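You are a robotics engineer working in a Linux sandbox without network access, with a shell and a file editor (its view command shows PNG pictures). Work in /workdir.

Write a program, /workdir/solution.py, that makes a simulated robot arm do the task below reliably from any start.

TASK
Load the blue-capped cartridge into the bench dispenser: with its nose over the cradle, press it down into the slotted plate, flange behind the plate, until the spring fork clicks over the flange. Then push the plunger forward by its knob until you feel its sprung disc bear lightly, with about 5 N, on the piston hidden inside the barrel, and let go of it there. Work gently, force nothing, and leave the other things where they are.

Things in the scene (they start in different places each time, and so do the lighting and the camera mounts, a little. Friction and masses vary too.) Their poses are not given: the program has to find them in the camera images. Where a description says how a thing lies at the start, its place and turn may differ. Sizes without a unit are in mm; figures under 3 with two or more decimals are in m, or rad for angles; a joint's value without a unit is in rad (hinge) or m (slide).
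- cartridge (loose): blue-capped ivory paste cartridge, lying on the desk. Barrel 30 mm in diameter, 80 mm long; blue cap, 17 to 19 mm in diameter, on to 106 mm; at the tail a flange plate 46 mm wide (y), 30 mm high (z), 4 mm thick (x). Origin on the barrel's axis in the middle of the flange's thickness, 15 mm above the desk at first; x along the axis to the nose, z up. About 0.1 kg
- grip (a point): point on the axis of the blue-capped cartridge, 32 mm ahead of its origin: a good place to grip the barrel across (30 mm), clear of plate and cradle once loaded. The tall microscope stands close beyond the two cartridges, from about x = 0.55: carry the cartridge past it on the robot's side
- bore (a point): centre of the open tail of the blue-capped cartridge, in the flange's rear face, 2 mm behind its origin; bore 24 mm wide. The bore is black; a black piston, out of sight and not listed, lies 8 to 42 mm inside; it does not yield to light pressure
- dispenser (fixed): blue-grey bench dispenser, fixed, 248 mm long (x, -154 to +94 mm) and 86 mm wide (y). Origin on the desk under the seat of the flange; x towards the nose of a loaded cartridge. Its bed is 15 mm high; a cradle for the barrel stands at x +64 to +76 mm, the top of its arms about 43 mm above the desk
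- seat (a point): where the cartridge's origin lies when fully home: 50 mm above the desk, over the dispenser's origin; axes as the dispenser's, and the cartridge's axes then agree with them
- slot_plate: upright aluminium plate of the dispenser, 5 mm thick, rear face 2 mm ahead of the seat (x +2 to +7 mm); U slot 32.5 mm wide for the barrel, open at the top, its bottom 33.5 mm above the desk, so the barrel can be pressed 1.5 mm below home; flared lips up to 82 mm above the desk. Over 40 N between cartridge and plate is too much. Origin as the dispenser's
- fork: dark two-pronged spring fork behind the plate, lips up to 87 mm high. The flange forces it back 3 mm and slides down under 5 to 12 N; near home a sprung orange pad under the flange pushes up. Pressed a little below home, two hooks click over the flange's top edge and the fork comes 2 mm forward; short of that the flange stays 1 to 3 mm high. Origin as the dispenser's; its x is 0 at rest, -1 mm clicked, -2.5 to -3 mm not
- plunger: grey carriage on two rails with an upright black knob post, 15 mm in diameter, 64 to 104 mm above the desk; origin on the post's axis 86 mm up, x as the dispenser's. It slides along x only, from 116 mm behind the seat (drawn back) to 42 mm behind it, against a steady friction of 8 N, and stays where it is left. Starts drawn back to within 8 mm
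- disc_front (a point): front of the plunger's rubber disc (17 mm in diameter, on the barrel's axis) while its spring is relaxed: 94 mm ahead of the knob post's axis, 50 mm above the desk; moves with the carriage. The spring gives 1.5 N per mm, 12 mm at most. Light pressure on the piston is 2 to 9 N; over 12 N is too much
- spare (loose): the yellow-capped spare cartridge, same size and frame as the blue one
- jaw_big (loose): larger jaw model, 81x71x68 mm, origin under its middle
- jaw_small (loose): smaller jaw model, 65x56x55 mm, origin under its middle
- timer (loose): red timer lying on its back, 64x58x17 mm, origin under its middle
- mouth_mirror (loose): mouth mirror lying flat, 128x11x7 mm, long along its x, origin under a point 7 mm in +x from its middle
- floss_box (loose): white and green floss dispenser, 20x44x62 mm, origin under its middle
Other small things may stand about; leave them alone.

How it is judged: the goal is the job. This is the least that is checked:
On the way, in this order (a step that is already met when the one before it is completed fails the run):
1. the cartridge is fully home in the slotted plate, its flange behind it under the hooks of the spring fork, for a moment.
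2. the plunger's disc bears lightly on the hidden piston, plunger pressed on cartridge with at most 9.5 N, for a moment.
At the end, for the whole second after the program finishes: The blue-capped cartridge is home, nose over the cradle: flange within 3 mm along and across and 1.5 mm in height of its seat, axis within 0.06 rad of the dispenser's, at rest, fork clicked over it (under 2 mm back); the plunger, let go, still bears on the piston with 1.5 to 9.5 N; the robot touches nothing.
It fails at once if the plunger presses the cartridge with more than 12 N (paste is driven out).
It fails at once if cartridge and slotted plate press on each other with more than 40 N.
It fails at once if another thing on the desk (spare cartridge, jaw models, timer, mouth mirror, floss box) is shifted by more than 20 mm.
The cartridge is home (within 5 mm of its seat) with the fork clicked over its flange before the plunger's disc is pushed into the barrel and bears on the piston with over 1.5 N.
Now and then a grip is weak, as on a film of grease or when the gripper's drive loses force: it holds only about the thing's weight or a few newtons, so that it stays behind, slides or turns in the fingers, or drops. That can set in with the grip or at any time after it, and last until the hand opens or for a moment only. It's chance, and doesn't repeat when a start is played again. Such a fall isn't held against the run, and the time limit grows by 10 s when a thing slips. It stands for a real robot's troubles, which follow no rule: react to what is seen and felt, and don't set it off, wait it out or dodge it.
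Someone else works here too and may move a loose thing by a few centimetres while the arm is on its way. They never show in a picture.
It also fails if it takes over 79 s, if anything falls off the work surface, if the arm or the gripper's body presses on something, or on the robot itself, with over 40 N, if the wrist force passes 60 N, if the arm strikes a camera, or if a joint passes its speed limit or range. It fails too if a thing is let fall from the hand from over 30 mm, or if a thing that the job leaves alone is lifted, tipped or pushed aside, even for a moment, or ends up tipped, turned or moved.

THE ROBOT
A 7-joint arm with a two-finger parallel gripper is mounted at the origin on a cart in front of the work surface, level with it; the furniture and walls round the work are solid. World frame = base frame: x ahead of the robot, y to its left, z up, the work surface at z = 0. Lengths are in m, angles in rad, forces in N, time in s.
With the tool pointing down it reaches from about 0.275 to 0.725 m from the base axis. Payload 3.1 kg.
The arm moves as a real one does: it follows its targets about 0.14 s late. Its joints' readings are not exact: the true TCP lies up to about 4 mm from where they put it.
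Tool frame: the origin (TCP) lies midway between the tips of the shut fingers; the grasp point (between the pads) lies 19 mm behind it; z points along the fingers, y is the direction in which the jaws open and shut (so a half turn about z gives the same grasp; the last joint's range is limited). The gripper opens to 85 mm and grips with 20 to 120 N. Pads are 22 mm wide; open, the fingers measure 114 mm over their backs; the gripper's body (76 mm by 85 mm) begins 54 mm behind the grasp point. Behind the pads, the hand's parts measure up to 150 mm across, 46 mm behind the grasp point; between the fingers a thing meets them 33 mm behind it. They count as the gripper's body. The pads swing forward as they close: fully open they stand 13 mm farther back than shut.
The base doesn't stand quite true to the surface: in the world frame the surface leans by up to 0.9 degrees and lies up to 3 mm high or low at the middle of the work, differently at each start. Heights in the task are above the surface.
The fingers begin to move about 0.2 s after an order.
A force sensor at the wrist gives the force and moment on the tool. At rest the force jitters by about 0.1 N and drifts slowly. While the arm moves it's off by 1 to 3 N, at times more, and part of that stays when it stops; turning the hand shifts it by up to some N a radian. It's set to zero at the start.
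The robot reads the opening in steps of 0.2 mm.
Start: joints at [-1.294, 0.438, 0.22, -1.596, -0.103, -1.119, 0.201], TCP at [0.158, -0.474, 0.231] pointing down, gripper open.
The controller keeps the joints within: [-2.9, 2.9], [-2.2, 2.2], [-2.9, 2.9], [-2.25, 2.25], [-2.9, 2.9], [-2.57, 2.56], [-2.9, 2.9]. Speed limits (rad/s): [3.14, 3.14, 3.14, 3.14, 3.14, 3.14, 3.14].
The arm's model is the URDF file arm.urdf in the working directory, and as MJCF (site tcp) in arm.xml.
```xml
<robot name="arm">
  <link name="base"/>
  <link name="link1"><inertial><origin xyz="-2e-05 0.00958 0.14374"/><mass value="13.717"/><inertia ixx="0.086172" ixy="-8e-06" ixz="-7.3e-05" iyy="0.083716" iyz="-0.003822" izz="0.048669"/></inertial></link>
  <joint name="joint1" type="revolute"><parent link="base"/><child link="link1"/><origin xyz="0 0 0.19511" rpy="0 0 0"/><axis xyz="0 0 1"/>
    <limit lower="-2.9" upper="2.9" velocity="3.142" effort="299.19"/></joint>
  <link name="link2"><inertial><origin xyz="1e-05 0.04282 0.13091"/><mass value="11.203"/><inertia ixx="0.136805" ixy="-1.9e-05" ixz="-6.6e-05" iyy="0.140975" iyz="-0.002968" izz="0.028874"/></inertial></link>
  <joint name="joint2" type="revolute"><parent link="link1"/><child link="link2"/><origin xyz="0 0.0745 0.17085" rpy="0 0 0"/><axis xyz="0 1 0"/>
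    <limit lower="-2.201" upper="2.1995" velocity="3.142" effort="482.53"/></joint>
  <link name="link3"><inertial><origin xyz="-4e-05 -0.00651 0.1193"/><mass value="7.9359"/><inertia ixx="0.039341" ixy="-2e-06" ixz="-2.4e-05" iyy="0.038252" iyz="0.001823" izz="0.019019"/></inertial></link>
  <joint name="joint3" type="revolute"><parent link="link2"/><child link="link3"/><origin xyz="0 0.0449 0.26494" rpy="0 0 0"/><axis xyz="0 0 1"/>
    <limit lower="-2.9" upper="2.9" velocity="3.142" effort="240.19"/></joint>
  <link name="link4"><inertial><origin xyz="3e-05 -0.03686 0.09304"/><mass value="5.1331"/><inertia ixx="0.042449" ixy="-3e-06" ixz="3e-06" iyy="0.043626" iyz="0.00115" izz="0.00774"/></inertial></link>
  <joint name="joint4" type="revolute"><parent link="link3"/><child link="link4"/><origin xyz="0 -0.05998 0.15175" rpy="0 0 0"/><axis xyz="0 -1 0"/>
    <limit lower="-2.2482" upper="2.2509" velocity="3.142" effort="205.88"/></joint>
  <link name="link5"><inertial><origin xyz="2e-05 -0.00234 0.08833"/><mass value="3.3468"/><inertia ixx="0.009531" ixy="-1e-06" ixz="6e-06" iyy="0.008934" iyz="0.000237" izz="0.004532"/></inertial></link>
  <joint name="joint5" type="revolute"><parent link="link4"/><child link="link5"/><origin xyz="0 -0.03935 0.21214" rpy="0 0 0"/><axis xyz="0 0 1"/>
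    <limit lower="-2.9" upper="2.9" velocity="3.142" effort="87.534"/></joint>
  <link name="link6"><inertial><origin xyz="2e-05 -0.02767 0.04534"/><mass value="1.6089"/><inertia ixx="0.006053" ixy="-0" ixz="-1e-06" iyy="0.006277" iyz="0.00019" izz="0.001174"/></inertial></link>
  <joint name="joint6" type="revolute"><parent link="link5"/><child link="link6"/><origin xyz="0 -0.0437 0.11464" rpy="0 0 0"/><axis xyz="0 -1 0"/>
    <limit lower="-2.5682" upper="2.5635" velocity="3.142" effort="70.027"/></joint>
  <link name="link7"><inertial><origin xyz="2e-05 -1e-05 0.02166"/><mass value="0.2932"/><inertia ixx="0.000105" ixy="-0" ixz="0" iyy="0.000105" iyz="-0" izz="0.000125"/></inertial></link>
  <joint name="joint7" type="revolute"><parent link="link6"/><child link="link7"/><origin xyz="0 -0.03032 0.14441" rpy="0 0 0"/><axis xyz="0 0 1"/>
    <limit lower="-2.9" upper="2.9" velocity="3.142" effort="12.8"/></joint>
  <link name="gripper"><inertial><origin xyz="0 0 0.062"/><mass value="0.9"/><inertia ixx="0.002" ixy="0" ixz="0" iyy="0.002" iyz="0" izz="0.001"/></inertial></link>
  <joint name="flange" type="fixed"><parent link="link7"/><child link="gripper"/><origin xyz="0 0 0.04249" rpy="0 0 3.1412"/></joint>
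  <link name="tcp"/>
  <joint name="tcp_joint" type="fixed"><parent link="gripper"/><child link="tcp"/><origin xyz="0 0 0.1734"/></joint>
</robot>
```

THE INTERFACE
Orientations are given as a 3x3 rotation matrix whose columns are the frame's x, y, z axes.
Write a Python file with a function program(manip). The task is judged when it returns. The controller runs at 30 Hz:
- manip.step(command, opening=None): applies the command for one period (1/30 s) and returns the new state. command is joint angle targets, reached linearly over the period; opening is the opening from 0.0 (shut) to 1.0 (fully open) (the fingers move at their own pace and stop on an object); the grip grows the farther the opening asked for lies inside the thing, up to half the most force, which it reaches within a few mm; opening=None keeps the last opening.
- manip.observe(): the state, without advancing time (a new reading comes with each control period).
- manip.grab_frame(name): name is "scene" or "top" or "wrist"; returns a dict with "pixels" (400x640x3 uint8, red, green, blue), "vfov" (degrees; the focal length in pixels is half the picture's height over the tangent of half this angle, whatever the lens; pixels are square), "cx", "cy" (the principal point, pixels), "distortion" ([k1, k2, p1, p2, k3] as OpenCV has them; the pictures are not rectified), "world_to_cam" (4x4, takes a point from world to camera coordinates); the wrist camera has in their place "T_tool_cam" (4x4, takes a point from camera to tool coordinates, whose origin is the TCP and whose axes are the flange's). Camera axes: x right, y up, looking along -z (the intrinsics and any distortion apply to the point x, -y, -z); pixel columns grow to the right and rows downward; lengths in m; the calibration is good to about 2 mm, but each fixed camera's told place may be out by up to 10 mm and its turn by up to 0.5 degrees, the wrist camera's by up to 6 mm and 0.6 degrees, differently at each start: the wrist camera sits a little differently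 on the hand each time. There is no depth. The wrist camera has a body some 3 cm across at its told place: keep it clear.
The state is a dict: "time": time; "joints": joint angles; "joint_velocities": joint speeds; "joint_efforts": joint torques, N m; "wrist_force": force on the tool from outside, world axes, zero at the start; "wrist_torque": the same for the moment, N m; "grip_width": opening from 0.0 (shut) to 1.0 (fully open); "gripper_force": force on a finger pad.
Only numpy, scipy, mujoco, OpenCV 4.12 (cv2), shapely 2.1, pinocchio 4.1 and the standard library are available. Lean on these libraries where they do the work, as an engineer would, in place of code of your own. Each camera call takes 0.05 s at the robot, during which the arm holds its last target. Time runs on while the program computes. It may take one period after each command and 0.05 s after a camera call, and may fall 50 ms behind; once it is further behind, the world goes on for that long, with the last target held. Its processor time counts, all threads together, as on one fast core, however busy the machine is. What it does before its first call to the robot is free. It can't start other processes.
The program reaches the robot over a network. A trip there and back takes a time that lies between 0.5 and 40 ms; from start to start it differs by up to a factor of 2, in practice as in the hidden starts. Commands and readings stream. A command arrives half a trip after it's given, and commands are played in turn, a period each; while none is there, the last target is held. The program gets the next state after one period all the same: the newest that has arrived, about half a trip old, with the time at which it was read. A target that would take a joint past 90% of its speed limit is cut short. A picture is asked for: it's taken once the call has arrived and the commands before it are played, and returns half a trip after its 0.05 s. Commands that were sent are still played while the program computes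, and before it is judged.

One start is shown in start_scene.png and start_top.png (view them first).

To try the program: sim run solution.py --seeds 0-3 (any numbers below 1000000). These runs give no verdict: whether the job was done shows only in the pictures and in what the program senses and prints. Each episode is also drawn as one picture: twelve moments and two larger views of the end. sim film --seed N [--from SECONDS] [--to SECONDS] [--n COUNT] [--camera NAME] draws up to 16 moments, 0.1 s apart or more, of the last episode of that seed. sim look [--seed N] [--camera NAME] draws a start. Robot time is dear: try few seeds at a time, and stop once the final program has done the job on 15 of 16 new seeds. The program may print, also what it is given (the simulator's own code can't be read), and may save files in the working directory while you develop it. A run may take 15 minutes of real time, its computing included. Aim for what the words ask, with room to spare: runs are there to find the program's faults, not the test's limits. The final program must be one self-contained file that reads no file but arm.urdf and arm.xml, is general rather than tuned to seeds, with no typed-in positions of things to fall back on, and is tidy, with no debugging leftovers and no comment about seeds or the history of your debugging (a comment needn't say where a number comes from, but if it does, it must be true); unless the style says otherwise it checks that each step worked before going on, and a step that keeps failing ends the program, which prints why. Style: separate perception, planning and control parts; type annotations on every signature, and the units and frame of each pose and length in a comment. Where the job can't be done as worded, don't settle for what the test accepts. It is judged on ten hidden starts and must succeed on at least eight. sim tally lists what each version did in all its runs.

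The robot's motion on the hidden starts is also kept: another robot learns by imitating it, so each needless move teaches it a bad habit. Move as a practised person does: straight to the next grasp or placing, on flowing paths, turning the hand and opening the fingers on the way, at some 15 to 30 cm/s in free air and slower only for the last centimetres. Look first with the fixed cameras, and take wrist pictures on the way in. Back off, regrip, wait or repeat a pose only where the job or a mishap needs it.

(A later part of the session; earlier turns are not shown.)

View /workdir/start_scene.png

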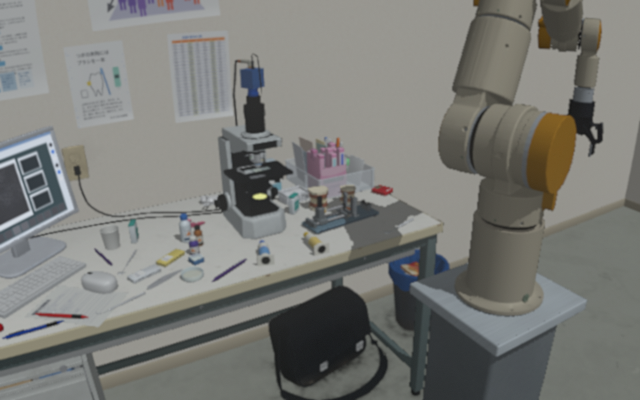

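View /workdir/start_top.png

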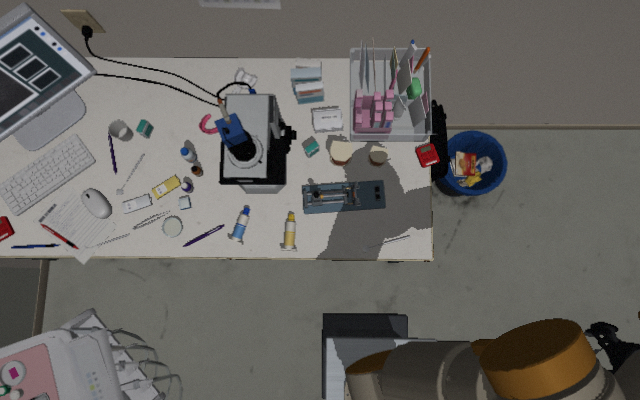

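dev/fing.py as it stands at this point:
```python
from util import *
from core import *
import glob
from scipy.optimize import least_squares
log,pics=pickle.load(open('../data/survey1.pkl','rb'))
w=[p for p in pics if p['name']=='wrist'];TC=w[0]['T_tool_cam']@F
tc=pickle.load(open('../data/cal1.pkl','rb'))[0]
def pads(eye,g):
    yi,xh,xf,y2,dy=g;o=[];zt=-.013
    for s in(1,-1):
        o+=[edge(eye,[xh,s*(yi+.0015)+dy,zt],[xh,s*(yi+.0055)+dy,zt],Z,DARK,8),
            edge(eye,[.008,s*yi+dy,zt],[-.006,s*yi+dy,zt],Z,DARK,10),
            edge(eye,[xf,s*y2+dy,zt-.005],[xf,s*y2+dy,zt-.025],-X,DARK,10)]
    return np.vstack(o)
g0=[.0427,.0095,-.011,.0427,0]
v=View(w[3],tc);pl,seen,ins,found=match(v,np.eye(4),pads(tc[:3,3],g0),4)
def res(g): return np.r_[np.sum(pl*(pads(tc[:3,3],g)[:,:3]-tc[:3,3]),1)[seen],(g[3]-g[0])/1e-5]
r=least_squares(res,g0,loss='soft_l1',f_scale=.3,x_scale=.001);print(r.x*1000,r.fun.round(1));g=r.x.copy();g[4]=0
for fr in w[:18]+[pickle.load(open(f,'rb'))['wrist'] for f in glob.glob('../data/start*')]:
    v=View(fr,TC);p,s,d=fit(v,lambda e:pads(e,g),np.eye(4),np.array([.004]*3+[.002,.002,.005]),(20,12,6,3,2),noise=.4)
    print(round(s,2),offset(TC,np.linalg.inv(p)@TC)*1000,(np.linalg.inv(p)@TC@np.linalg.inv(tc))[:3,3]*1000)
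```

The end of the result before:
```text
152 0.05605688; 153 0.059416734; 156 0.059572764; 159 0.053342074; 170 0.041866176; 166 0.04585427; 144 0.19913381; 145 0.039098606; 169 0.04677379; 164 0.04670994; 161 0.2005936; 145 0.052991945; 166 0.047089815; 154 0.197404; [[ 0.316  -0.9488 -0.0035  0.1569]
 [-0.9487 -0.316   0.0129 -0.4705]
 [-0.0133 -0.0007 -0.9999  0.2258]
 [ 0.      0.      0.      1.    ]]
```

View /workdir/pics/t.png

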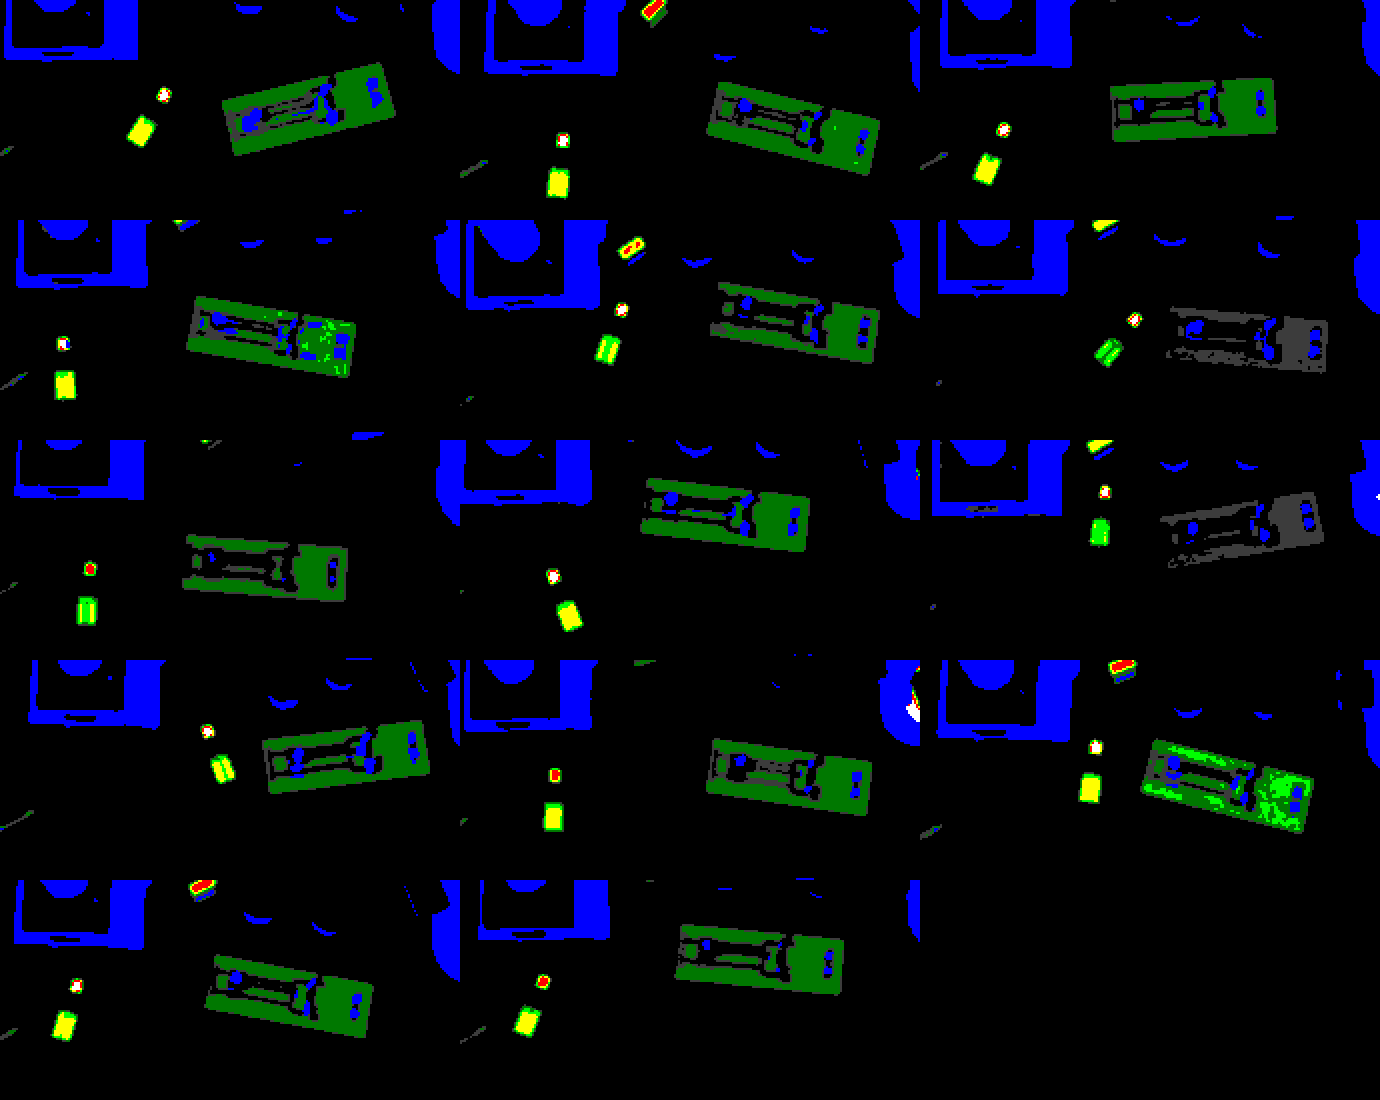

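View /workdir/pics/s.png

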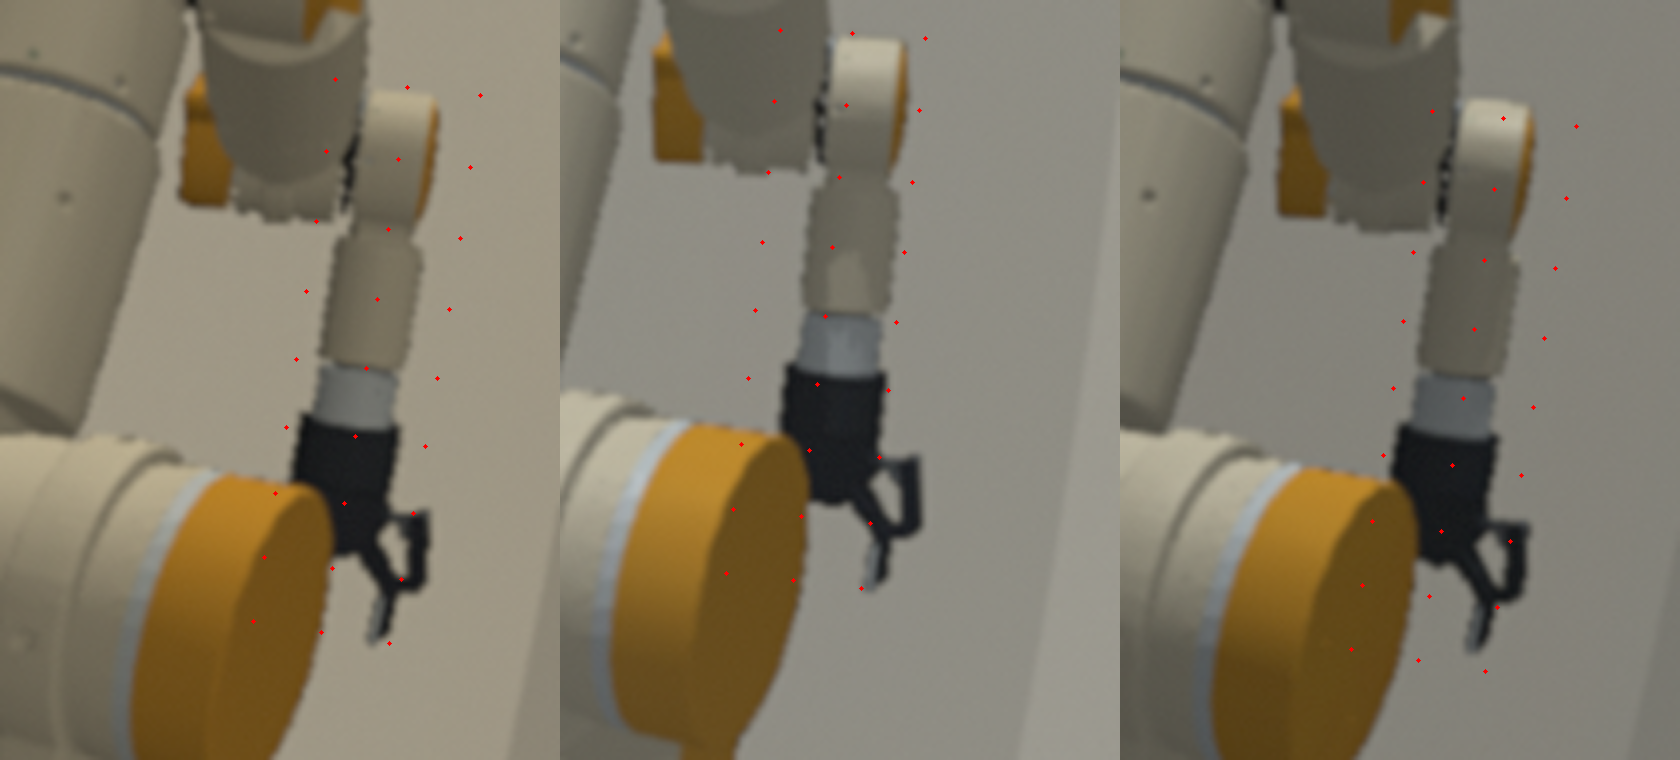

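```bash
cd /workdir; cat > solution.py <<'E'
"""Load the blue-capped cartridge into the dispenser and bring the plunger up to its piston.

Lengths are in m, angles in rad, forces in N, times in s. A pose is a 4x4 matrix. Frames:
  world      the robot's base frame.
  camera     x right, y down, looking along z (as in OpenCV).
  hand       at the TCP, x away from the wrist camera, y along the jaws, z up the arm. With a cartridge
             in the fingers its axes are about the cartridge's, the camera being on the tail's side.
  cartridge  in the middle of the flange, x to the nose, z up.
  dispenser  on the desk under the seat, x towards a loaded cartridge's nose, z up.
"""
from __future__ import annotations

from collections import deque
from dataclasses import dataclass
from functools import cached_property
from typing import Any, Callable, Sequence

import cv2
import mujoco
import numpy as np
import shapely
from scipy.interpolate import BSpline, CubicHermiteSpline
from scipy.spatial.transform import Rotation

cv2.setNumThreads(1)

Array = np.ndarray
X, Y, Z = np.eye(3)
PERIOD = 1 / 30                                     # s, of the controller
HAND_IN_TOOL = np.diag([-1.0, 1.0, -1.0, 1.0])      # pose of the hand frame in the tool frame
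CAMERA_IN_TOLD = np.diag([1.0, -1.0, -1.0, 1.0])    # pose of the camera frame in the one the robot reports
FULL_OPENING = 0.085                                # m between the pads

BARREL_RADIUS = 0.015                               # m
GRIP_X = 0.032                                      # m, cartridge frame
CAP_X = 0.097                                       # m, cartridge frame: middle of the cap
BED_X = (-0.154, 0.094)                             # m, dispenser frame: the bed's ends
BED_HALF_WIDTH = 0.043                              # m
BED_HEIGHT = 0.015                                  # m
SEAT_Z = 0.050                                      # m, dispenser frame
STAGE_Z = 0.19                                      # m above the desk: the microscope's overhanging stage


class Failure(Exception):
    """A step cannot be done; the text says why."""


# ======================================================================================================
# Geometry
# ======================================================================================================

def make_pose(position: Sequence[float], yaw: float = 0.0, pitch: float = 0.0, roll: float = 0.0) -> Array:
    """Pose from a position (m) and z-y-x angles (rad). Positive pitch dips the x axis."""
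    pose = np.eye(4)
    pose[:3, :3] = Rotation.from_euler("ZYX", [yaw, pitch, roll]).as_matrix()
    pose[:3, 3] = position
    return pose


def angles_of(pose: Array) -> Array:
    """Yaw, pitch and roll (rad) of a pose."""
    return Rotation.from_matrix(pose[:3, :3]).as_euler("ZYX")


def apply(pose: Array, points: Sequence) -> Array:
    """Points (m) of the pose's own frame, in its parent frame."""
    return np.asarray(points) @ pose[:3, :3].T + pose[:3, 3]


def shifted(pose: Array, shift: Array) -> Array:
    """The pose moved by a shift (m, parent frame)."""
    moved = pose.copy()
    moved[:3, 3] += shift
    return moved


def nudged(pose: Array, twist: Array) -> Array:
    """The pose moved by a shift (m) and a rotation vector (rad), both in its own frame."""
    step = np.eye(4)
    step[:3, :3] = cv2.Rodrigues(twist[3:])[0]
    step[:3, 3] = twist[:3]
    return pose @ step


def twist_between(start: Array, end: Array) -> Array:
    """Shift (m) and rotation vector (rad) from one pose to another, in the first one's frame."""
    step = np.linalg.inv(start) @ end
    return np.r_[step[:3, 3], Rotation.from_matrix(step[:3, :3]).as_rotvec()]


def unit(vectors: Array) -> Array:
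    return vectors / np.linalg.norm(vectors, axis=-1, keepdims=True)


# ======================================================================================================
# Perception
# ======================================================================================================

class View:
    """A picture and the pose of the camera that took it (world frame, unless the caller says otherwise)."""

    def __init__(self, frame: dict[str, Any], pose: Array) -> None:
        self.image = frame["pixels"].astype(np.float32)
        self.focal = 0.5 * self.image.shape[0] / np.tan(np.radians(frame["vfov"]) / 2)  # pixels
        self.matrix = np.array([[self.focal, 0, frame["cx"]], [0, self.focal, frame["cy"]], [0, 0, 1]])
        self.distortion = np.asarray(frame["distortion"], float)
        self.pose = pose
        self.eye = pose[:3, 3]  # m

    def project(self, points: Array) -> Array:
        """Pixels of points (m)."""
        local = apply(np.linalg.inv(self.pose), points).reshape(-1, 3)
        pixels = cv2.projectPoints(local, np.zeros(3), np.zeros(3), self.matrix, self.distortion)[0]
        return pixels.reshape(*np.shape(points)[:-1], 2)

    def rays(self, pixels: Array) -> Array:
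        """Directions of the rays through pixels, scaled to unit depth."""
        flat = cv2.undistortPoints(np.asarray(pixels, float).reshape(-1, 1, 2), self.matrix, self.distortion)
        return np.c_[flat[:, 0], np.ones(len(flat))] @ self.pose[:3, :3].T

    def sample(self, channel: Array, points: Array) -> Array:
        """A channel of the picture at a two-dimensional array of points (m)."""
        return cv2.remap(channel, self.project(points).astype(np.float32), None, cv2.INTER_LINEAR)

    @cached_property
    def desk_colour(self) -> Array:
        pixels = self.image[::8, ::8].reshape(-1, 3)
        level = pixels.sum(axis=1)
        return np.median(pixels[level >= np.percentile(level, 80)], axis=0)

    @cached_property
    def blueness(self) -> Array:
        """Log of blue over red: zero on the desk, and about the same in light and shadow."""
        red, _, blue = cv2.split(cv2.GaussianBlur(self.image, (3, 3), 0) + 8)
        return np.log(blue / red) - np.float32(np.log((self.desk_colour[2] + 8) / (self.desk_colour[0] + 8)))


# A contour has one row per sample: its point (m) and outward normal in the thing's frame, and how the
# inside differs from the outside. A model gives a thing's contour as seen from an eye (m, the thing's frame).
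BLUER, REDDER, DARKER = range(3)
Model = Callable[[Array], Array]


def edge(eye: Array, start: Sequence[float], end: Sequence[float], outward: Array, kind: int, count: int,
         radius: float = 0.0) -> Array:
    """Contour of a straight edge, or of the outward side of a cylinder round it."""
    points = np.linspace(start, end, count)
    normals = unit(np.cross(points - eye, np.subtract(end, start)))
    normals *= np.sign(normals @ outward)[:, None]
    return np.c_[points + radius * normals, normals, np.full(count, kind)]


def rim(eye: Array, x: float, radius: float, outward: Array | None, kind: int, count: int, half_arc: float) -> Array:
    """Contour of the arc facing the eye of a circle round the x axis; outward None means radially."""
    angle = np.arctan2(eye[2], eye[1]) + np.linspace(-half_arc, half_arc, count)
    radial = np.c_[np.zeros(count), np.cos(angle), np.sin(angle)]
    points = x * X + radius * radial
    normals = unit(np.cross(points - eye, np.cross(X, radial)))
    normals *= np.sign(np.sum(normals * (radial if outward is None else outward), axis=1))[:, None]
    return np.c_[points, normals, np.full(count, kind)]


def pads_model(eye: Array) -> Array:
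    """Tips and inner edges of the fully open finger pads, hand frame."""
    parts = []
    for side in (1, -1):
        y, tip = side * 0.0426, 0.013
        parts += [edge(eye, [-0.0096, y + side * 0.0015, tip], [-0.0096, y + side * 0.0055, tip], -Z, DARKER, 8),
                  edge(eye, [-0.008, y, tip], [0.006, y, tip], -Z, DARKER, 10),
                  edge(eye, [0.0102, y, tip + 0.005], [0.0102, y, tip + 0.025], X, DARKER, 10)]
    return np.vstack(parts)


def dispenser_model(eye: Array) -> Array:
    """Outline of the bed, whose sides are rounded, and of the orange pad, dispenser frame."""
    radius = BED_HEIGHT / 2
    parts = []
    for side, end in ((-1, BED_X[0]), (1, BED_X[1])):
        x, y = end - side * radius, side * (BED_HALF_WIDTH - radius)
        pad_x, pad_y = side * 0.0018, side * 0.0088
        pad_z = 0.0319 if side * eye[0] > 0 else 0.0356
        parts += [edge(eye, [-0.148, y, radius], [0.088, y, radius], side * Y, BLUER, 40, radius),
                  edge(eye, [x, -0.036, radius], [x, 0.036, radius], side * X, BLUER, 16, radius),
                  edge(eye, [pad_x, -0.007, pad_z], [pad_x, 0.007, pad_z], side * X, REDDER, 10),
                  edge(eye, [-0.0005, pad_y, 0.0345], [0.0005, pad_y, 0.0345], side * Y, REDDER, 3)]
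    return np.vstack(parts)


def tail_model(eye: Array) -> Array:
    """What the fingers leave in sight of a held cartridge: bore, label ends and ring, cartridge frame."""
    parts = [rim(eye, 0.0117, BARREL_RADIUS, -X, BLUER, 14, 1.1),
             rim(eye, 0.0475, BARREL_RADIUS, X, BLUER, 10, 0.9),
             rim(eye, 0.0527, BARREL_RADIUS, X, BLUER, 10, 0.9)]
    if eye[0] < -0.02:
        parts.append(rim(eye, -0.002, 0.012, None, DARKER, 24, 3.0))
    return np.vstack(parts)


def cartridge_model(eye: Array) -> Array:
    """The tail's contours, the label's sides and the cap, cartridge frame."""
    parts = [tail_model(eye), rim(eye, 0.1036, 0.0086, X, BLUER, 6, 0.9)]
    for outward in np.outer((1, -1), np.cross(X, eye)):
        parts += [edge(eye, 0.015 * X, 0.045 * X, outward, BLUER, 12, BARREL_RADIUS),
                  edge(eye, 0.096 * X, 0.102 * X, outward, BLUER, 4, 0.0086)]
    return np.vstack(parts)


def match_contour(view: View, pose: Array, contour: Array, reach: float) -> tuple[Array, Array, Array]:
    """Look for each sample's edge within reach (pixels) of where the pose puts it.

    Returns the normals of the planes through the eye and the edges found, scaled so that a point's
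    distance from them is in pixels; which samples were found; and which lie in the picture.
    """
    points, normals, kind = apply(pose, contour[:, :3]), contour[:, 3:6] @ pose[:3, :3].T, contour[:, 6:]
    pixels, beside = view.project(np.array([points, points + 1e-4 * normals]))
    across = unit(beside - pixels)
    along = across[:, None, ::-1] * [1, -1]
    steps = np.arange(-reach - 2, reach + 2.1, 0.5)
    lines = pixels[:, None] + steps[:, None] * across[:, None]
    profile = np.mean([cv2.remap(view.image, (lines + k * along).astype(np.float32), None, cv2.INTER_LINEAR,
                                 borderMode=cv2.BORDER_REPLICATE) for k in (-1, 0, 1)], axis=0)
    inner, outer, steps = profile[:, :-4], profile[:, 4:], steps[2:-2]
    tint = inner[..., 2] * outer[..., 0] - inner[..., 0] * outer[..., 2]  # nil at the edge of a shadow
    level = (inner + outer).mean(axis=2) / 2 + 10
    response = np.select([kind == BLUER, kind == REDDER], [tint, -tint], (outer - inner).mean(axis=2))
    contrast = response / level / np.where(kind == DARKER, 4, level)

    best = np.argmax((contrast * np.exp(-0.5 * (steps / (reach + 1)) ** 2))[:, 2:-2], axis=1)[:, None] + 2
    window = np.clip(best + np.arange(-3, 4), 0, len(steps) - 1)
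    peak = np.take_along_axis(response, window, axis=1)
    peak = np.maximum(peak - 0.5 * peak.max(axis=1, keepdims=True), 1e-9)
    found = pixels + across * np.average(steps[window], axis=1, weights=peak)[:, None]

    in_picture = np.all((pixels > 3) & (pixels < np.array(view.image.shape[1::-1]) - 4), axis=1)
    seen = in_picture & (np.take_along_axis(contrast, best, axis=1)[:, 0] > 0.05)
    sight = points - view.eye
    planes = unit(np.cross(view.rays(found), np.cross(normals, sight)))
    return planes * (view.focal / (sight @ view.pose[:3, 2]))[:, None], seen, in_picture


@dataclass
class Fit:
    pose: Array     # of the thing, in the frame that the view's pose is given in
    support: float  # share of the contour in the picture that lies on a matching edge


def fit_model(view: View, model: Model, guess: Array, spread: Sequence[float], reaches: Sequence[float]) -> Fit:
    """Robust Gauss-Newton fit of a model's contour; spread is the guess's uncertainty as a twist (m, rad)."""
    pose, stiffness = guess, 0.5 / np.asarray(spread)  # edges are found to about half a pixel
    for reach in reaches:
        contour = model(apply(np.linalg.inv(pose), view.eye))
        planes, seen, in_picture = match_contour(view, pose, contour, reach)
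        for _ in range(3):
            miss = np.sum(planes * (apply(pose, contour[:, :3]) - view.eye), axis=1)  # pixels
            weight = seen / np.hypot(1, miss / (0.2 * reach))
            local = planes @ pose[:3, :3]
            jacobian = np.r_[np.c_[local, np.cross(contour[:, :3], local)] * weight[:, None], np.diag(stiffness)]
            residual = np.r_[miss * weight, twist_between(guess, pose) * stiffness]
            pose = nudged(pose, -np.linalg.lstsq(jacobian, residual, rcond=None)[0])
    return Fit(pose, np.sum(seen & (np.abs(miss) < 0.8)) / max(np.sum(in_picture), len(contour) / 2))


def calibrate_wrist_camera(frame: dict[str, Any]) -> Fit:
    """The camera's pose in the hand frame, from where it sees the fully open fingers."""
    told = HAND_IN_TOOL @ frame["T_tool_cam"] @ CAMERA_IN_TOLD
    pads = fit_model(View(frame, told), pads_model, np.eye(4), [0.005] * 3 + [0.003, 0.003, 0.005], (22, 12, 6, 3, 2))
    return Fit(np.linalg.inv(pads.pose) @ told, pads.support)


def plan_view(view: View, channel: Array, xs: Array, ys: Array, z: float) -> Array:
    """A channel of the picture on a level grid (m, world); rows go along y and columns along x."""
    grid_x, grid_y = np.meshgrid(xs, ys)
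    return view.sample(channel, np.dstack([grid_x, grid_y, np.full_like(grid_x, z)]))


def find_dispenser(view: View) -> Array:
    """Rough pose of the dispenser (world) in the top camera's picture."""
    cell = 0.006  # m
    xs, ys = np.arange(0.2, 0.9, cell), np.arange(-0.45, 0.6, cell)
    plan = plan_view(view, cv2.blur(np.clip(view.blueness, -0.05, 0.3), (2, 2)), xs, ys, BED_HEIGHT)
    middle, half = np.mean(BED_X), 25
    x, y = np.meshgrid(*[cell * np.arange(-half, half + 1)] * 2)
    bed = (np.abs(x) < np.ptp(BED_X) / 2) & (np.abs(y) < BED_HALF_WIDTH)
    mechanism = (np.abs(x + middle + 0.068) < 0.078) & (np.abs(y) < 0.026)
    template = (bed - 0.7 * mechanism).astype(np.float32)
    matches = []
    for degrees in range(0, 360, 6):
        turned = cv2.warpAffine(template, cv2.getRotationMatrix2D((half, half), -degrees, 1), template.shape)
        _, score, _, (column, row) = cv2.minMaxLoc(cv2.matchTemplate(plan, turned, cv2.TM_CCOEFF))
        matches.append((score, xs[column + half], ys[row + half], np.radians(degrees)))
    _, centre_x, centre_y, yaw = max(matches)
    guess = make_pose([centre_x, centre_y, 0], yaw) @ make_pose(-middle * X)
    fit = fit_model(view, dispenser_model, guess, [0.01, 0.01, 1e-4, 1e-4, 1e-4, 0.1], (4, 3, 2))
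    if fit.support < 0.35:
        raise Failure("the dispenser is not in sight")
    return fit.pose


def find_microscope(view: View, cartridge: Array) -> shapely.Geometry:
    """Footprint (m, world) of the microscope's stage: the biggest black thing beyond the cartridge."""
    xs, ys = np.arange(0.5, 0.76, 0.003), cartridge[1, 3] + np.arange(-0.25, 0.3, 0.003)
    black = plan_view(view, view.image, xs, ys, STAGE_Z).sum(axis=2) < 0.33 * view.desk_colour.sum()
    black = cv2.morphologyEx(black.astype(np.uint8), cv2.MORPH_OPEN, np.ones((3, 3)))
    outlines = cv2.findContours(black, cv2.RETR_EXTERNAL, cv2.CHAIN_APPROX_SIMPLE)[0]
    if not outlines:
        raise Failure("the microscope is not in sight")
    columns, rows = max(outlines, key=cv2.contourArea)[:, 0].T
    return shapely.MultiPoint(np.c_[xs[columns], ys[rows]]).convex_hull


def guess_cartridges(view: View, heights: Sequence[float], pitches: Sequence[float]) -> list[Array]:
    """Poses (world), best first, at which a deep blue spot is a cap with ivory and the label behind it.

    Tries the given heights of the cap (m, world) and pitches (rad).
    """
    _, _, stats, centres = cv2.connectedComponentsWithStats((view.blueness > 0.65).astype(np.uint8))
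    big = 1 + np.flatnonzero(stats[1:, cv2.CC_STAT_AREA] >= 10)
    if not len(big):
        return []
    label = [(x, y, 0.012) for x in (0.019, 0.030, 0.041) for y in (-0.007, 0.007)]  # m, cartridge frame
    ivory = [(x, 0.0, 0.013) for x in (0.064, 0.073)]
    beside = [(0.030, y, 0.0) for y in (-0.021, 0.021)]
    turns = np.array([(yaw, pitch, 0) for yaw in np.radians(np.arange(0, 360, 4)) for pitch in pitches])
    probes = (np.array(label + ivory + beside) - CAP_X * X) @ Rotation.from_euler("ZYX", turns).inv().as_matrix()
    guesses = []
    for ray, area in zip(view.rays(centres[big]), stats[big, cv2.CC_STAT_AREA]):
        for height in heights:
            depth = (height - view.eye[2]) / ray[2]
            cap = view.eye + depth * ray
            if not (0.8e-4 < area * (depth / view.focal) ** 2 < 7e-4 and np.hypot(*cap[:2]) < 0.8):
                continue
            blue = view.sample(view.blueness, cap + probes)
            score = (np.minimum(blue[:, :6], 0.45).mean(axis=1) - np.abs(blue[:, 6:8]).max(axis=1)
                     - 0.3 * np.abs(blue[:, 8:]).mean(axis=1))
            if score.max() > 0.15:
                guesses.append((score.max(), make_pose(cap, *turns[np.argmax(score)]) @ make_pose(-CAP_X * X)))
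    return [pose for _, pose in sorted(guesses, key=lambda guess: -guess[0])]


def spot_cartridge(view: View) -> Array | None:
    """Rough pose (world) of the cartridge in the top camera's picture."""
    fits = [fit_model(view, cartridge_model, guess, [0.01, 0.01, 1e-4, 1e-4, 1e-4, 0.1], (2, 2))
            for guess in guess_cartridges(view, [BARREL_RADIUS], [0.0])[:3]]
    return max(fits, key=lambda fit: fit.support).pose if fits else None


def locate_cartridge(view: View, expected: Array) -> Array | None:
    """Pose (world) of the cartridge in a wrist picture, whether or not it lies where expected."""
    spread = [0.015, 0.015, 0.01, 1e-4, 0.05, 0.2]
    best = fit_model(view, cartridge_model, expected, spread, (14, 7, 3, 2))
    if best.support < 0.75:
        for guess in guess_cartridges(view, [apply(expected, CAP_X * X)[2]], [angles_of(expected)[1]])[:2]:
            best = max(best, fit_model(view, cartridge_model, guess, spread, (10, 6, 3, 2)), key=lambda f: f.support)
    return best.pose if best.support > 0.55 else None


def locate_held(view: View, expected: Array) -> Array | None:
    """Pose (world) of the cartridge between the shut fingers, which leave it free to slide and pitch."""
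    fit = fit_model(view, tail_model, expected, [0.004, 0.002, 0.004, 1e-4, 0.04, 0.015], (8, 4, 2, 2))
    return fit.pose if fit.support > 0.6 else None


def locate_dispenser(view: View, expected: Array, rough: bool) -> Array | None:
    """Pose (world) of the dispenser in a wrist picture; rough says that only the top camera has seen it."""
    spread = [0.015, 0.015, 0.006, 0.008, 0.008, 0.05] if rough else [0.003, 0.003, 0.003, 0.003, 0.003, 0.01]
    fit = fit_model(view, dispenser_model, expected, spread, (24, 12, 6, 3, 2) if rough else (6, 3, 2))
    return fit.pose if fit.support > 0.4 else None


# ======================================================================================================
# Planning
# ======================================================================================================
# A station is the hand's x, y, z (m) and yaw, pitch, roll (rad) in the world frame, then joint 3 (rad),
# which sets the elbow. The yaw is not wrapped, so stations can be interpolated.

FREE_SPEED = 0.28       # m/s
ACCELERATION = 0.6      # m/s^2
TURN_LENGTH = 0.18      # m of travel that take as long as a turn of 1 rad
GRIP_DEPTH = 0.0105     # m from the TCP up to the barrel's axis
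APPROACH = (0.125, 0.055)   # m above the grasp at which the wrist pictures are taken
CARRY_Z = 0.140         # m, dispenser frame: the TCP's height over the knob
HOVER = 0.060           # m above the seat: the flange is just clear of the lips
PUSH_Z = 0.086          # m, dispenser frame: the TCP's height at the knob
KNOB_REACH = 0.0185     # m from the TCP to the knob's axis when the shut fingers touch it
KNOB_X = (-0.116, -0.042)   # m, dispenser frame: the knob's travel
# Balls that enclose hand, wrist and camera: centre (hand frame) and radius, m
HAND_BALLS = np.array([(0, 0, z, 0.041) for z in (0.09, 0.12, 0.15)] + [(0, 0, z, 0.036) for z in (0.2, 0.25, 0.3)]
                      + [(0, y, 0.07, 0.022) for y in (-0.05, 0.05)] + [(-0.078, -0.02, 0.144, 0.028)])


class Kinematics:
    def __init__(self) -> None:
        self.model = mujoco.MjModel.from_xml_path("arm.xml")
        self.data = mujoco.MjData(self.model)
        self.limits = self.model.jnt_range[:, 1] - 0.08  # rad either way

    def hand(self, joints: Array) -> Array:
        """Pose of the hand (world)."""
        self.data.qpos[:] = joints
        mujoco.mj_kinematics(self.model, self.data)
        tool = np.eye(4)
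        tool[:3, :3], tool[:3, 3] = self.data.site_xmat[0].reshape(3, 3), self.data.site_xpos[0]
        return tool @ HAND_IN_TOOL

    def solve(self, station: Array, near: Array) -> Array:
        """Joints (rad) for a station, by Newton steps from joints near them."""
        goal, joints = pose_of(station), near.copy()
        joints[2] = station[6]
        jacobian, free = np.zeros((6, 7)), [0, 1, 3, 4, 5, 6]
        for _ in range(40):
            hand = self.hand(joints)
            error = (twist_between(hand, goal).reshape(2, 3) @ hand[:3, :3].T).ravel()
            if np.abs(error).max() < 1e-5:
                return joints
            mujoco.mj_comPos(self.model, self.data)
            mujoco.mj_jacSite(self.model, self.data, jacobian[:3], jacobian[3:], 0)
            step = np.linalg.solve(jacobian[:, free], error)
            joints[free] += step * min(1.0, 0.5 / np.abs(step).max())
        raise Failure(f"the hand cannot reach {np.round(station[:3], 3)}")

    def station(self, pose: Array, start: Array, joints: Array) -> Array:
        """Station for a hand pose (world) within the joints' limits, keeping the start's elbow if it can."""
        yaw, pitch, roll = angles_of(pose)
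        for swing in (0.0, 0.2, -0.2, 0.4, -0.4, 0.6, -0.6, 0.8, -0.8):
            for turns in sorted((0, -1, 1), key=lambda k: abs(yaw + 2 * np.pi * k - start[3])):
                station = np.r_[pose[:3, 3], yaw + 2 * np.pi * turns, pitch, roll, start[6] + swing]
                swivel = np.arctan2(station[1], station[0]) - np.arctan2(start[1], start[0])
                near = joints + np.r_[swivel, np.zeros(5), swivel - (station[3] - start[3])]
                if abs(near[6]) < 4 and np.all(np.abs(self.solve(station, near)) < self.limits):
                    return station
        raise Failure(f"the joints' limits keep the hand from {np.round(pose[:3, 3], 3)}")


def pose_of(station: Array) -> Array:
    """Pose of the hand (world) at a station."""
    return make_pose(station[:3], *station[3:6])


def moved(station: Array, shift: Array) -> Array:
    """The station moved by a shift (m, world)."""
    return station + np.r_[shift, np.zeros(4)]


def plan_path(corners: Array, start_speed: float, speed: float, end_speed: float) -> Array:
    """One station per period, from the first corner to the last and rounding those between; speeds in m/s."""
    degree = min(2, len(corners) - 1)
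    knots = np.r_[np.zeros(degree), np.linspace(0, 1, len(corners) - degree + 1), np.ones(degree)]
    curve = BSpline(knots, corners, degree)
    places = np.linspace(0, 1, 300)
    steps = np.diff(curve(places), axis=0)
    lengths = np.maximum(np.linalg.norm(steps[:, :3], axis=1), TURN_LENGTH * np.linalg.norm(steps[:, 3:], axis=1))
    done = np.cumsum(lengths) - lengths / 2
    ramps = np.minimum(start_speed ** 2 + 2 * ACCELERATION * done, end_speed ** 2 + ACCELERATION * (lengths.sum() - done))
    times = np.r_[0, np.cumsum(lengths / np.clip(np.sqrt(ramps), 1e-3, speed))]
    count = max(1, round(times[-1] / PERIOD))
    return curve(np.interp(np.linspace(0, times[-1], count + 1)[1:], times, places))


def clearance(microscope: shapely.Geometry, hands: Sequence[Array]) -> float:
    """Least gap (m) between the hand, at any of the poses (world), and the microscope from its stage up."""
    centres = np.vstack([apply(hand, HAND_BALLS[:, :3]) for hand in hands])
    sideways = shapely.distance(microscope, shapely.points(centres[:, :2]))
    below = np.maximum(STAGE_Z - 0.03 - centres[:, 2], 0)
    return float(np.min(np.hypot(sideways, below) - np.tile(HAND_BALLS[:, 3], len(hands))))


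def approach_shift(grasp: Array, height: float) -> Array:
    """Shift (m, world) from a grasp pose to where the hand is at a height (m) over it, coming from the tail."""
    return grasp[:3, :3] @ [-1.6 * height ** 2, 0, height]


def plan_grasp(cartridge: Array, microscope: shapely.Geometry) -> Array:
    """Hand pose (world) that grips the barrel, leaning no more than it must to clear the microscope."""
    options = []
    for lean in np.radians([0, -3, -6, -9, -12, -15, 5, 10, 15]):
        grasp = cartridge @ make_pose(GRIP_X * X, pitch=lean) @ make_pose((0.011 * abs(lean) - GRIP_DEPTH) * Z)
        gap = clearance(microscope, [shifted(grasp, approach_shift(grasp, h)) for h in np.linspace(0, 0.15, 4)])
        if gap > 0.015:
            return grasp
        options.append((gap, grasp))
    gap, grasp = max(options, key=lambda option: option[0])
    if gap < 0:
        raise Failure("the cartridge lies too close to the microscope")
    return grasp


def plan_push(dispenser: Array, microscope: shapely.Geometry) -> Array:
    """Hand pose (world) just behind the drawn-back knob, turned no more than it must to clear the microscope."""
    options = []
    for turn in np.radians([0, 10, 20, 30]):
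        hand = dispenser @ make_pose([KNOB_X[0] - 0.004, 0, PUSH_Z], turn) @ make_pose(-KNOB_REACH * X)
        gap = clearance(microscope, [hand, shifted(hand, 0.03 * Z)])
        if gap > 0.012:
            return hand
        options.append((gap, hand))
    return max(options, key=lambda option: option[0])[1]


# ======================================================================================================
# Control
# ======================================================================================================

class Robot:
    """Streams stations to the arm and keeps what it senses."""

    def __init__(self, manip: Any) -> None:
        self.kinematics = Kinematics()
        self.manip = manip
        self.state = manip.observe()
        self.joints = np.array(self.state["joints"])  # rad, as commanded
        hand = self.hand
        self.station = np.r_[hand[:3, 3], angles_of(hand), self.joints[2]]  # as commanded
        self.velocity = np.zeros(3)  # m/s, world, as commanded
        self.opening = FULL_OPENING  # m, as commanded
        self.forces: deque[Array] = deque([self.state["wrist_force"]], maxlen=30)  # N, world
        self.camera = np.eye(4)  # pose of the wrist camera in the hand frame, once calibrated

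    @property
    def hand(self) -> Array:
        """Pose of the hand (world) by the joints' readings."""
        return self.kinematics.hand(self.state["joints"])

    @property
    def width(self) -> float:
        """Gap (m) between the pads."""
        return self.state["grip_width"] * FULL_OPENING

    def force(self, periods: int = 2) -> Array:
        """Force on the tool (N, world), averaged over the last periods."""
        return np.mean(list(self.forces)[-periods:], axis=0)

    def station_for(self, pose: Array) -> Array:
        return self.kinematics.station(pose, self.station, self.joints)

    def step(self, station: Array) -> None:
        joints = self.kinematics.solve(station, self.joints)
        if np.any(np.abs(joints) > self.kinematics.limits + 0.06):
            raise Failure("the path runs into a joint's limit")
        self.velocity = (station[:3] - self.station[:3]) / PERIOD
        self.joints, self.station = joints, station
        self.state = self.manip.step(joints, self.opening / FULL_OPENING)
        self.forces.append(self.state["wrist_force"])

    def move(self, corners: Sequence[Array], speed: float = FREE_SPEED, end_speed: float = 0.0,
             stop: Callable[[], bool] | None = None) -> bool:
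        """Flow on from the present motion past the corners to the last; False if stop() ended the move."""
        pace = float(np.linalg.norm(self.velocity))
        coast = min(0.15 * pace, 0.3 * np.linalg.norm(corners[0][:3] - self.station[:3]))  # m
        lead = [moved(self.station, coast * self.velocity / pace)] if pace > 0.02 else []
        for station in plan_path(np.array([self.station, *lead, *corners]), pace, speed, end_speed):
            self.step(station)
            if stop is not None and stop():
                return False
        return True

    def wait(self, done: Callable[[], bool], timeout: float) -> bool:
        """Hold still until done(), for at most the timeout (s)."""
        for _ in range(round(timeout / PERIOD)):
            if done():
                return True
            self.step(self.station)
        return done()

    def arrived(self, tolerance: float) -> bool:
        """Whether the hand is within the tolerance (m) of its target."""
        return bool(np.linalg.norm(self.hand[:3, 3] - self.station[:3]) < tolerance)

    def look_from_top(self) -> View:
        frame = self.manip.grab_frame("top")
        return View(frame, np.linalg.inv(frame["world_to_cam"]) @ CAMERA_IN_TOLD)

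    def look(self) -> tuple[View, Array]:
        """A wrist picture, and the pose of the hand (world) at the moment it was taken."""
        before = self.state
        frame = self.manip.grab_frame("wrist")
        self.state = self.manip.observe()
        times, joints, speeds = ([state[key] for state in (before, self.state)]
                                 for key in ("time", "joints", "joint_velocities"))
        hand = self.kinematics.hand(CubicHermiteSpline(times, joints, speeds)(times[1] - 0.05))
        return View(frame, hand @ self.camera), hand


class Job:
    """The steps of the task, each with its check."""

    def __init__(self, robot: Robot) -> None:
        self.robot = robot
        top = robot.look_from_top()
        camera = calibrate_wrist_camera(robot.manip.grab_frame("wrist"))
        robot.camera = camera.pose
        self.cartridge = spot_cartridge(top)
        self.dispenser = find_dispenser(top)
        self.microscope = find_microscope(top, self.cartridge)

    def run(self) -> None:
        robot = self.robot
        robot.opening = 0.058
        for height, end_speed in zip(APPROACH, (0.12, 0.08)):
            grasp = plan_grasp(self.cartridge, self.microscope)
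            goal = moved(robot.station_for(grasp), approach_shift(grasp, height))
            corners = [goal]
            if height == APPROACH[0]:
                via = (robot.station + goal) / 2
                via[:2] *= 0.5 / np.hypot(*via[:2])
                via[2] = 0.21
                corners = [via, moved(goal, approach_shift(grasp, 0.185) - approach_shift(grasp, height) - 0.02 * Y), goal]
            robot.move(corners, end_speed=end_speed)
            self.cartridge = locate_cartridge(robot.look()[0], self.cartridge)
        grasp = plan_grasp(self.cartridge, self.microscope)
        goal = robot.station_for(grasp)
        robot.move([moved(goal, approach_shift(grasp, 0.025)), goal], speed=0.08)
        robot.wait(lambda: robot.arrived(0.003), 0.4)
        robot.opening = 0.02
        robot.wait(lambda: robot.state["gripper_force"] > 30, 1.2)
        held = np.linalg.inv(grasp) @ self.cartridge
        robot.move([moved(goal, approach_shift(grasp, 0.04))], end_speed=0.1)
        view, hand = robot.look()
        held = np.linalg.inv(hand) @ locate_held(view, hand @ held)
        seat = robot.station_for(self.dispenser @ make_pose(SEAT_Z * Z) @ np.linalg.inv(held))
        top = moved(goal, approach_shift(grasp, 0.15))
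        over = moved(seat, self.dispenser[:3, :3] @ [-0.05, 0, 0.095])
        robot.move([top, moved(over, self.dispenser[:3, :3] @ [-0.05, 0, 0.01]), over], end_speed=0.1)
        view, hand = robot.look()
        self.dispenser = locate_dispenser(view, self.dispenser, True)
        held = np.linalg.inv(hand) @ locate_held(view, hand @ held)
        seat = robot.station_for(self.dispenser @ make_pose(SEAT_Z * Z) @ np.linalg.inv(held))
        robot.move([moved(seat, 0.09 * Z), moved(seat, HOVER * Z)], speed=0.1, end_speed=0.02)
        robot.wait(lambda: robot.arrived(0.002), 0.4)
        view, hand = robot.look()
        self.dispenser = locate_dispenser(view, self.dispenser, False)
        held = np.linalg.inv(hand) @ locate_held(view, hand @ held)
        axes = self.dispenser[:3, :3]
        seat = robot.station_for(self.dispenser @ make_pose(SEAT_Z * Z, pitch=-0.012) @ np.linalg.inv(held))
        robot.move([moved(seat, axes @ [0, 0, 0.048])], speed=0.03, end_speed=0.03)
        zero, place = robot.force(10), np.array([0, 0, 0.048])
        for _ in range(240):
            force = (robot.force() - zero) @ axes
            height = ((robot.hand[:3, 3] - seat[:3]) @ axes)[2]
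            if force[2] > 22 or height < -0.004:
                break
            place[:2] += 0.0002 * PERIOD * (force[:2] - np.clip(force[:2], -2, 2))
            place[2] -= PERIOD * np.interp(place[2], [0, 0.008], [0.006, 0.025]) * np.interp(force[2], [14, 22], [1, 0.3])
            robot.step(moved(seat, axes @ place))
        robot.look()
        robot.opening = 0.045
        robot.wait(lambda: robot.width > 0.036, 1.0)
        robot.move([moved(robot.station, 0.03 * Z)], end_speed=0.1)
        robot.look()
        push = robot.station_for(plan_push(self.dispenser, self.microscope))
        robot.move([moved(robot.station, 0.05 * Z), moved(robot.station, axes @ [-0.04, 0, 0.05])], end_speed=0.15)
        robot.look()
        robot.opening = 0.0
        robot.move([moved(push, 0.032 * Z), push], speed=0.15)
        robot.wait(lambda: robot.arrived(0.001), 0.4)
        robot.look()
        travel, levels = 0.0, []
        while travel < 0.074:
            force = -robot.force(3) @ axes[:, 0]
            if 0.018 < travel < 0.028:
                levels.append(force)
            extra = force - np.median(levels) if travel > 0.028 else 0
            if extra > 4.5:
                break
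            travel += PERIOD * (0.02 if travel < 0.014 else np.interp(extra, [1, 3], [0.008, 0.003]))
            robot.step(moved(push, travel * axes[:, 0]))
        robot.move([moved(robot.station, -0.012 * axes[:, 0]), moved(robot.station, axes @ [-0.012, 0, 0.04])], speed=0.1)
        robot.wait(lambda: False, 0.3)
        robot.look()


def program(manip: Any) -> None:
    try:
        Job(Robot(manip)).run()
    except Failure as failure:
        print(f"Stopped: {failure}")
E
cat > dev/rec.py <<'E'

# ---- development recorder
import pickle as _pk, time as _tm, traceback as _tb
_prog=program
class _Rec:
    def __init__(s,m): s.m=m;s.log=[];s.pics=[];s.notes=[];s.t=0;s.fault=globals().get('_fault')
    def step(s,q,o=None):
        if s.fault: q,o=s.fault(s,q,o)
        st=s.m.step(q,o);s.log.append((np.array(q),o,st));s.t=st['time'];return st
    def observe(s): return s.m.observe()
    def grab_frame(s,n):
        a=s.m.observe();f=s.m.grab_frame(n);b=s.m.observe();s.pics.append(dict(f,a=a,b=b,name=n));s.t=b['time'];return f
def program(manip):
    r=_Rec(manip);g=globals();r.fits=[]
    def wrap(name):
        f=g[name]
        def w(*a,**k):
            t=_tm.process_time();o=f(*a,**k);r.fits.append((r.t,len(r.pics)-1,name,a[1].__name__ if name=='fit_model' else '',(o.pose,o.support) if isinstance(o,Fit) else o,_tm.process_time()-t));return o
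        g[name]=w
    for n in list(g):
        if n.startswith(('locate_','fit_model','calibrate_','plan_grasp','plan_push','spot_','find_','measure_','recover_')) and callable(g[n]): wrap(n)
    def wrapm(name):
        f=getattr(Job,name)
        def w(*a,**k):
            r.notes.append((r.t,name,None));o=f(*a,**k);r.notes.append((r.t,'/'+name,o));return o
        setattr(Job,name,w)
    for n,v in list(vars(Job).items()):
        if callable(v) and not n.startswith('_') and n not in('run','dropped','fingers_empty'): wrapm(n)
    try: _prog(r)
    except Exception: print(_tb.format_exc())
    k=int(_tm.time()*1000)%10**8
    _pk.dump(dict(log=r.log,pics=r.pics,fits=r.fits,notes=r.notes),open(f'/workdir/data/run_{k}.pkl','wb'));print('REC',k)
E
cat > dev/go.sh <<'E'
#!/bin/bash
# usage: go.sh seeds [faultfile]
cd /workdir; cat solution.py $2 dev/rec.py > dev/recorded.py; sim run dev/recorded.py --seeds $1 | tee dev/last.txt
E
chmod +x dev/go.sh
cat > dev/coarse.py <<'E'
import sys,glob,pickle,time;sys.path.insert(0,'/workdir')
from solution import *
np.set_printoptions(precision=3,suppress=True,linewidth=200)
K=Kinematics()
for f in sorted(glob.glob('data/start*')):
    d=pickle.load(open(f,'rb'));t=time.process_time()
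    v=View(d['top'],np.linalg.inv(d['top']['world_to_cam'])@CAMERA_IN_TOLD)
    c=spot_cartridge(v);D=find_dispenser(v);m=find_microscope(v,c);cam=calibrate_wrist_camera(d['wrist']);t=time.process_time()-t
    g=plan_grasp(c,m);p=plan_push(D,m);q=d['state']['joints'];h=K.hand(q);s=np.r_[h[:3,3],angles_of(h),q[2]]
    st=K.station(g,s,q)
    print(f[-10:-4],'%.2f'%t,len(guess_cartridges(v,[.015],[0.])),c[:2,3],np.degrees(angles_of(c)[0]).round(),D[:2,3],np.degrees(angles_of(D)[0]).round(),np.array(m.bounds)[:2],'lean',np.degrees(angles_of(g)[1]).round(),'turn',np.degrees(angles_of(p)[0]-angles_of(D)[0]).round(),'%.3f'%clearance(m,[p]),round(cam.support,2),cam.pose[:3,3]*1000,s[3].round(2),st[3:])
E
python3 dev/coarse.py
```

```text
356514 0.41 2 [0.455 0.312] -32.0 [0.519 0.019] -77.0 [0.557 0.26 ] lean 0.0 turn 0.0 0.094 1.0 [-81.746 -16.029 140.449] 1.89 [5.726 0.    0.    0.22 ]
359830 0.09 3 [0.412 0.371] -5.0 [ 0.52  -0.007] -104.0 [0.569 0.247] lean -0.0 turn 0.0 0.039 1.0 [-82.598 -22.258 139.886] 1.89 [ 6.204 -0.     0.     0.221]
102636 0.10 1 [0.414 0.415] -22.0 [0.532 0.066] -88.0 [0.56 0.24] lean -0.0 turn 0.0 0.030 0.96 [-78.996 -20.747 139.207] 1.89 [ 5.897 -0.    -0.     0.221]
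103314 0.08 1 [0.428 0.413] 3.0 [0.519 0.073] -102.0 [0.569 0.247] lean -0.0 turn 10.0 0.014 1.0 [-83.755 -21.438 142.059] 1.89 [ 6.333 -0.     0.     0.221]
105976 0.07 1 [0.494 0.288] -20.0 [ 0.551 -0.03 ] -102.0 [0.557 0.248] lean -12.0 turn 0.0 0.055 0.91 [-78.38  -20.256 146.488] 1.89 [ 5.929 -0.209 -0.     0.22 ]
Traceback (most recent call last):
  File "/workdir/dev/coarse.py", line 8, in <module>
    c=spot_cartridge(v);D=find_dispenser(v);m=find_microscope(v,c);cam=calibrate_wrist_camera(d['wrist']);t=time.process_time()-t
                          ~~~~~~~~~~~~~~^^^
  File "/workdir/solution.py", line 295, in find_dispenser
    raise Failure("the dispenser is not in sight")
solution.Failure: the dispenser is not in sight
```

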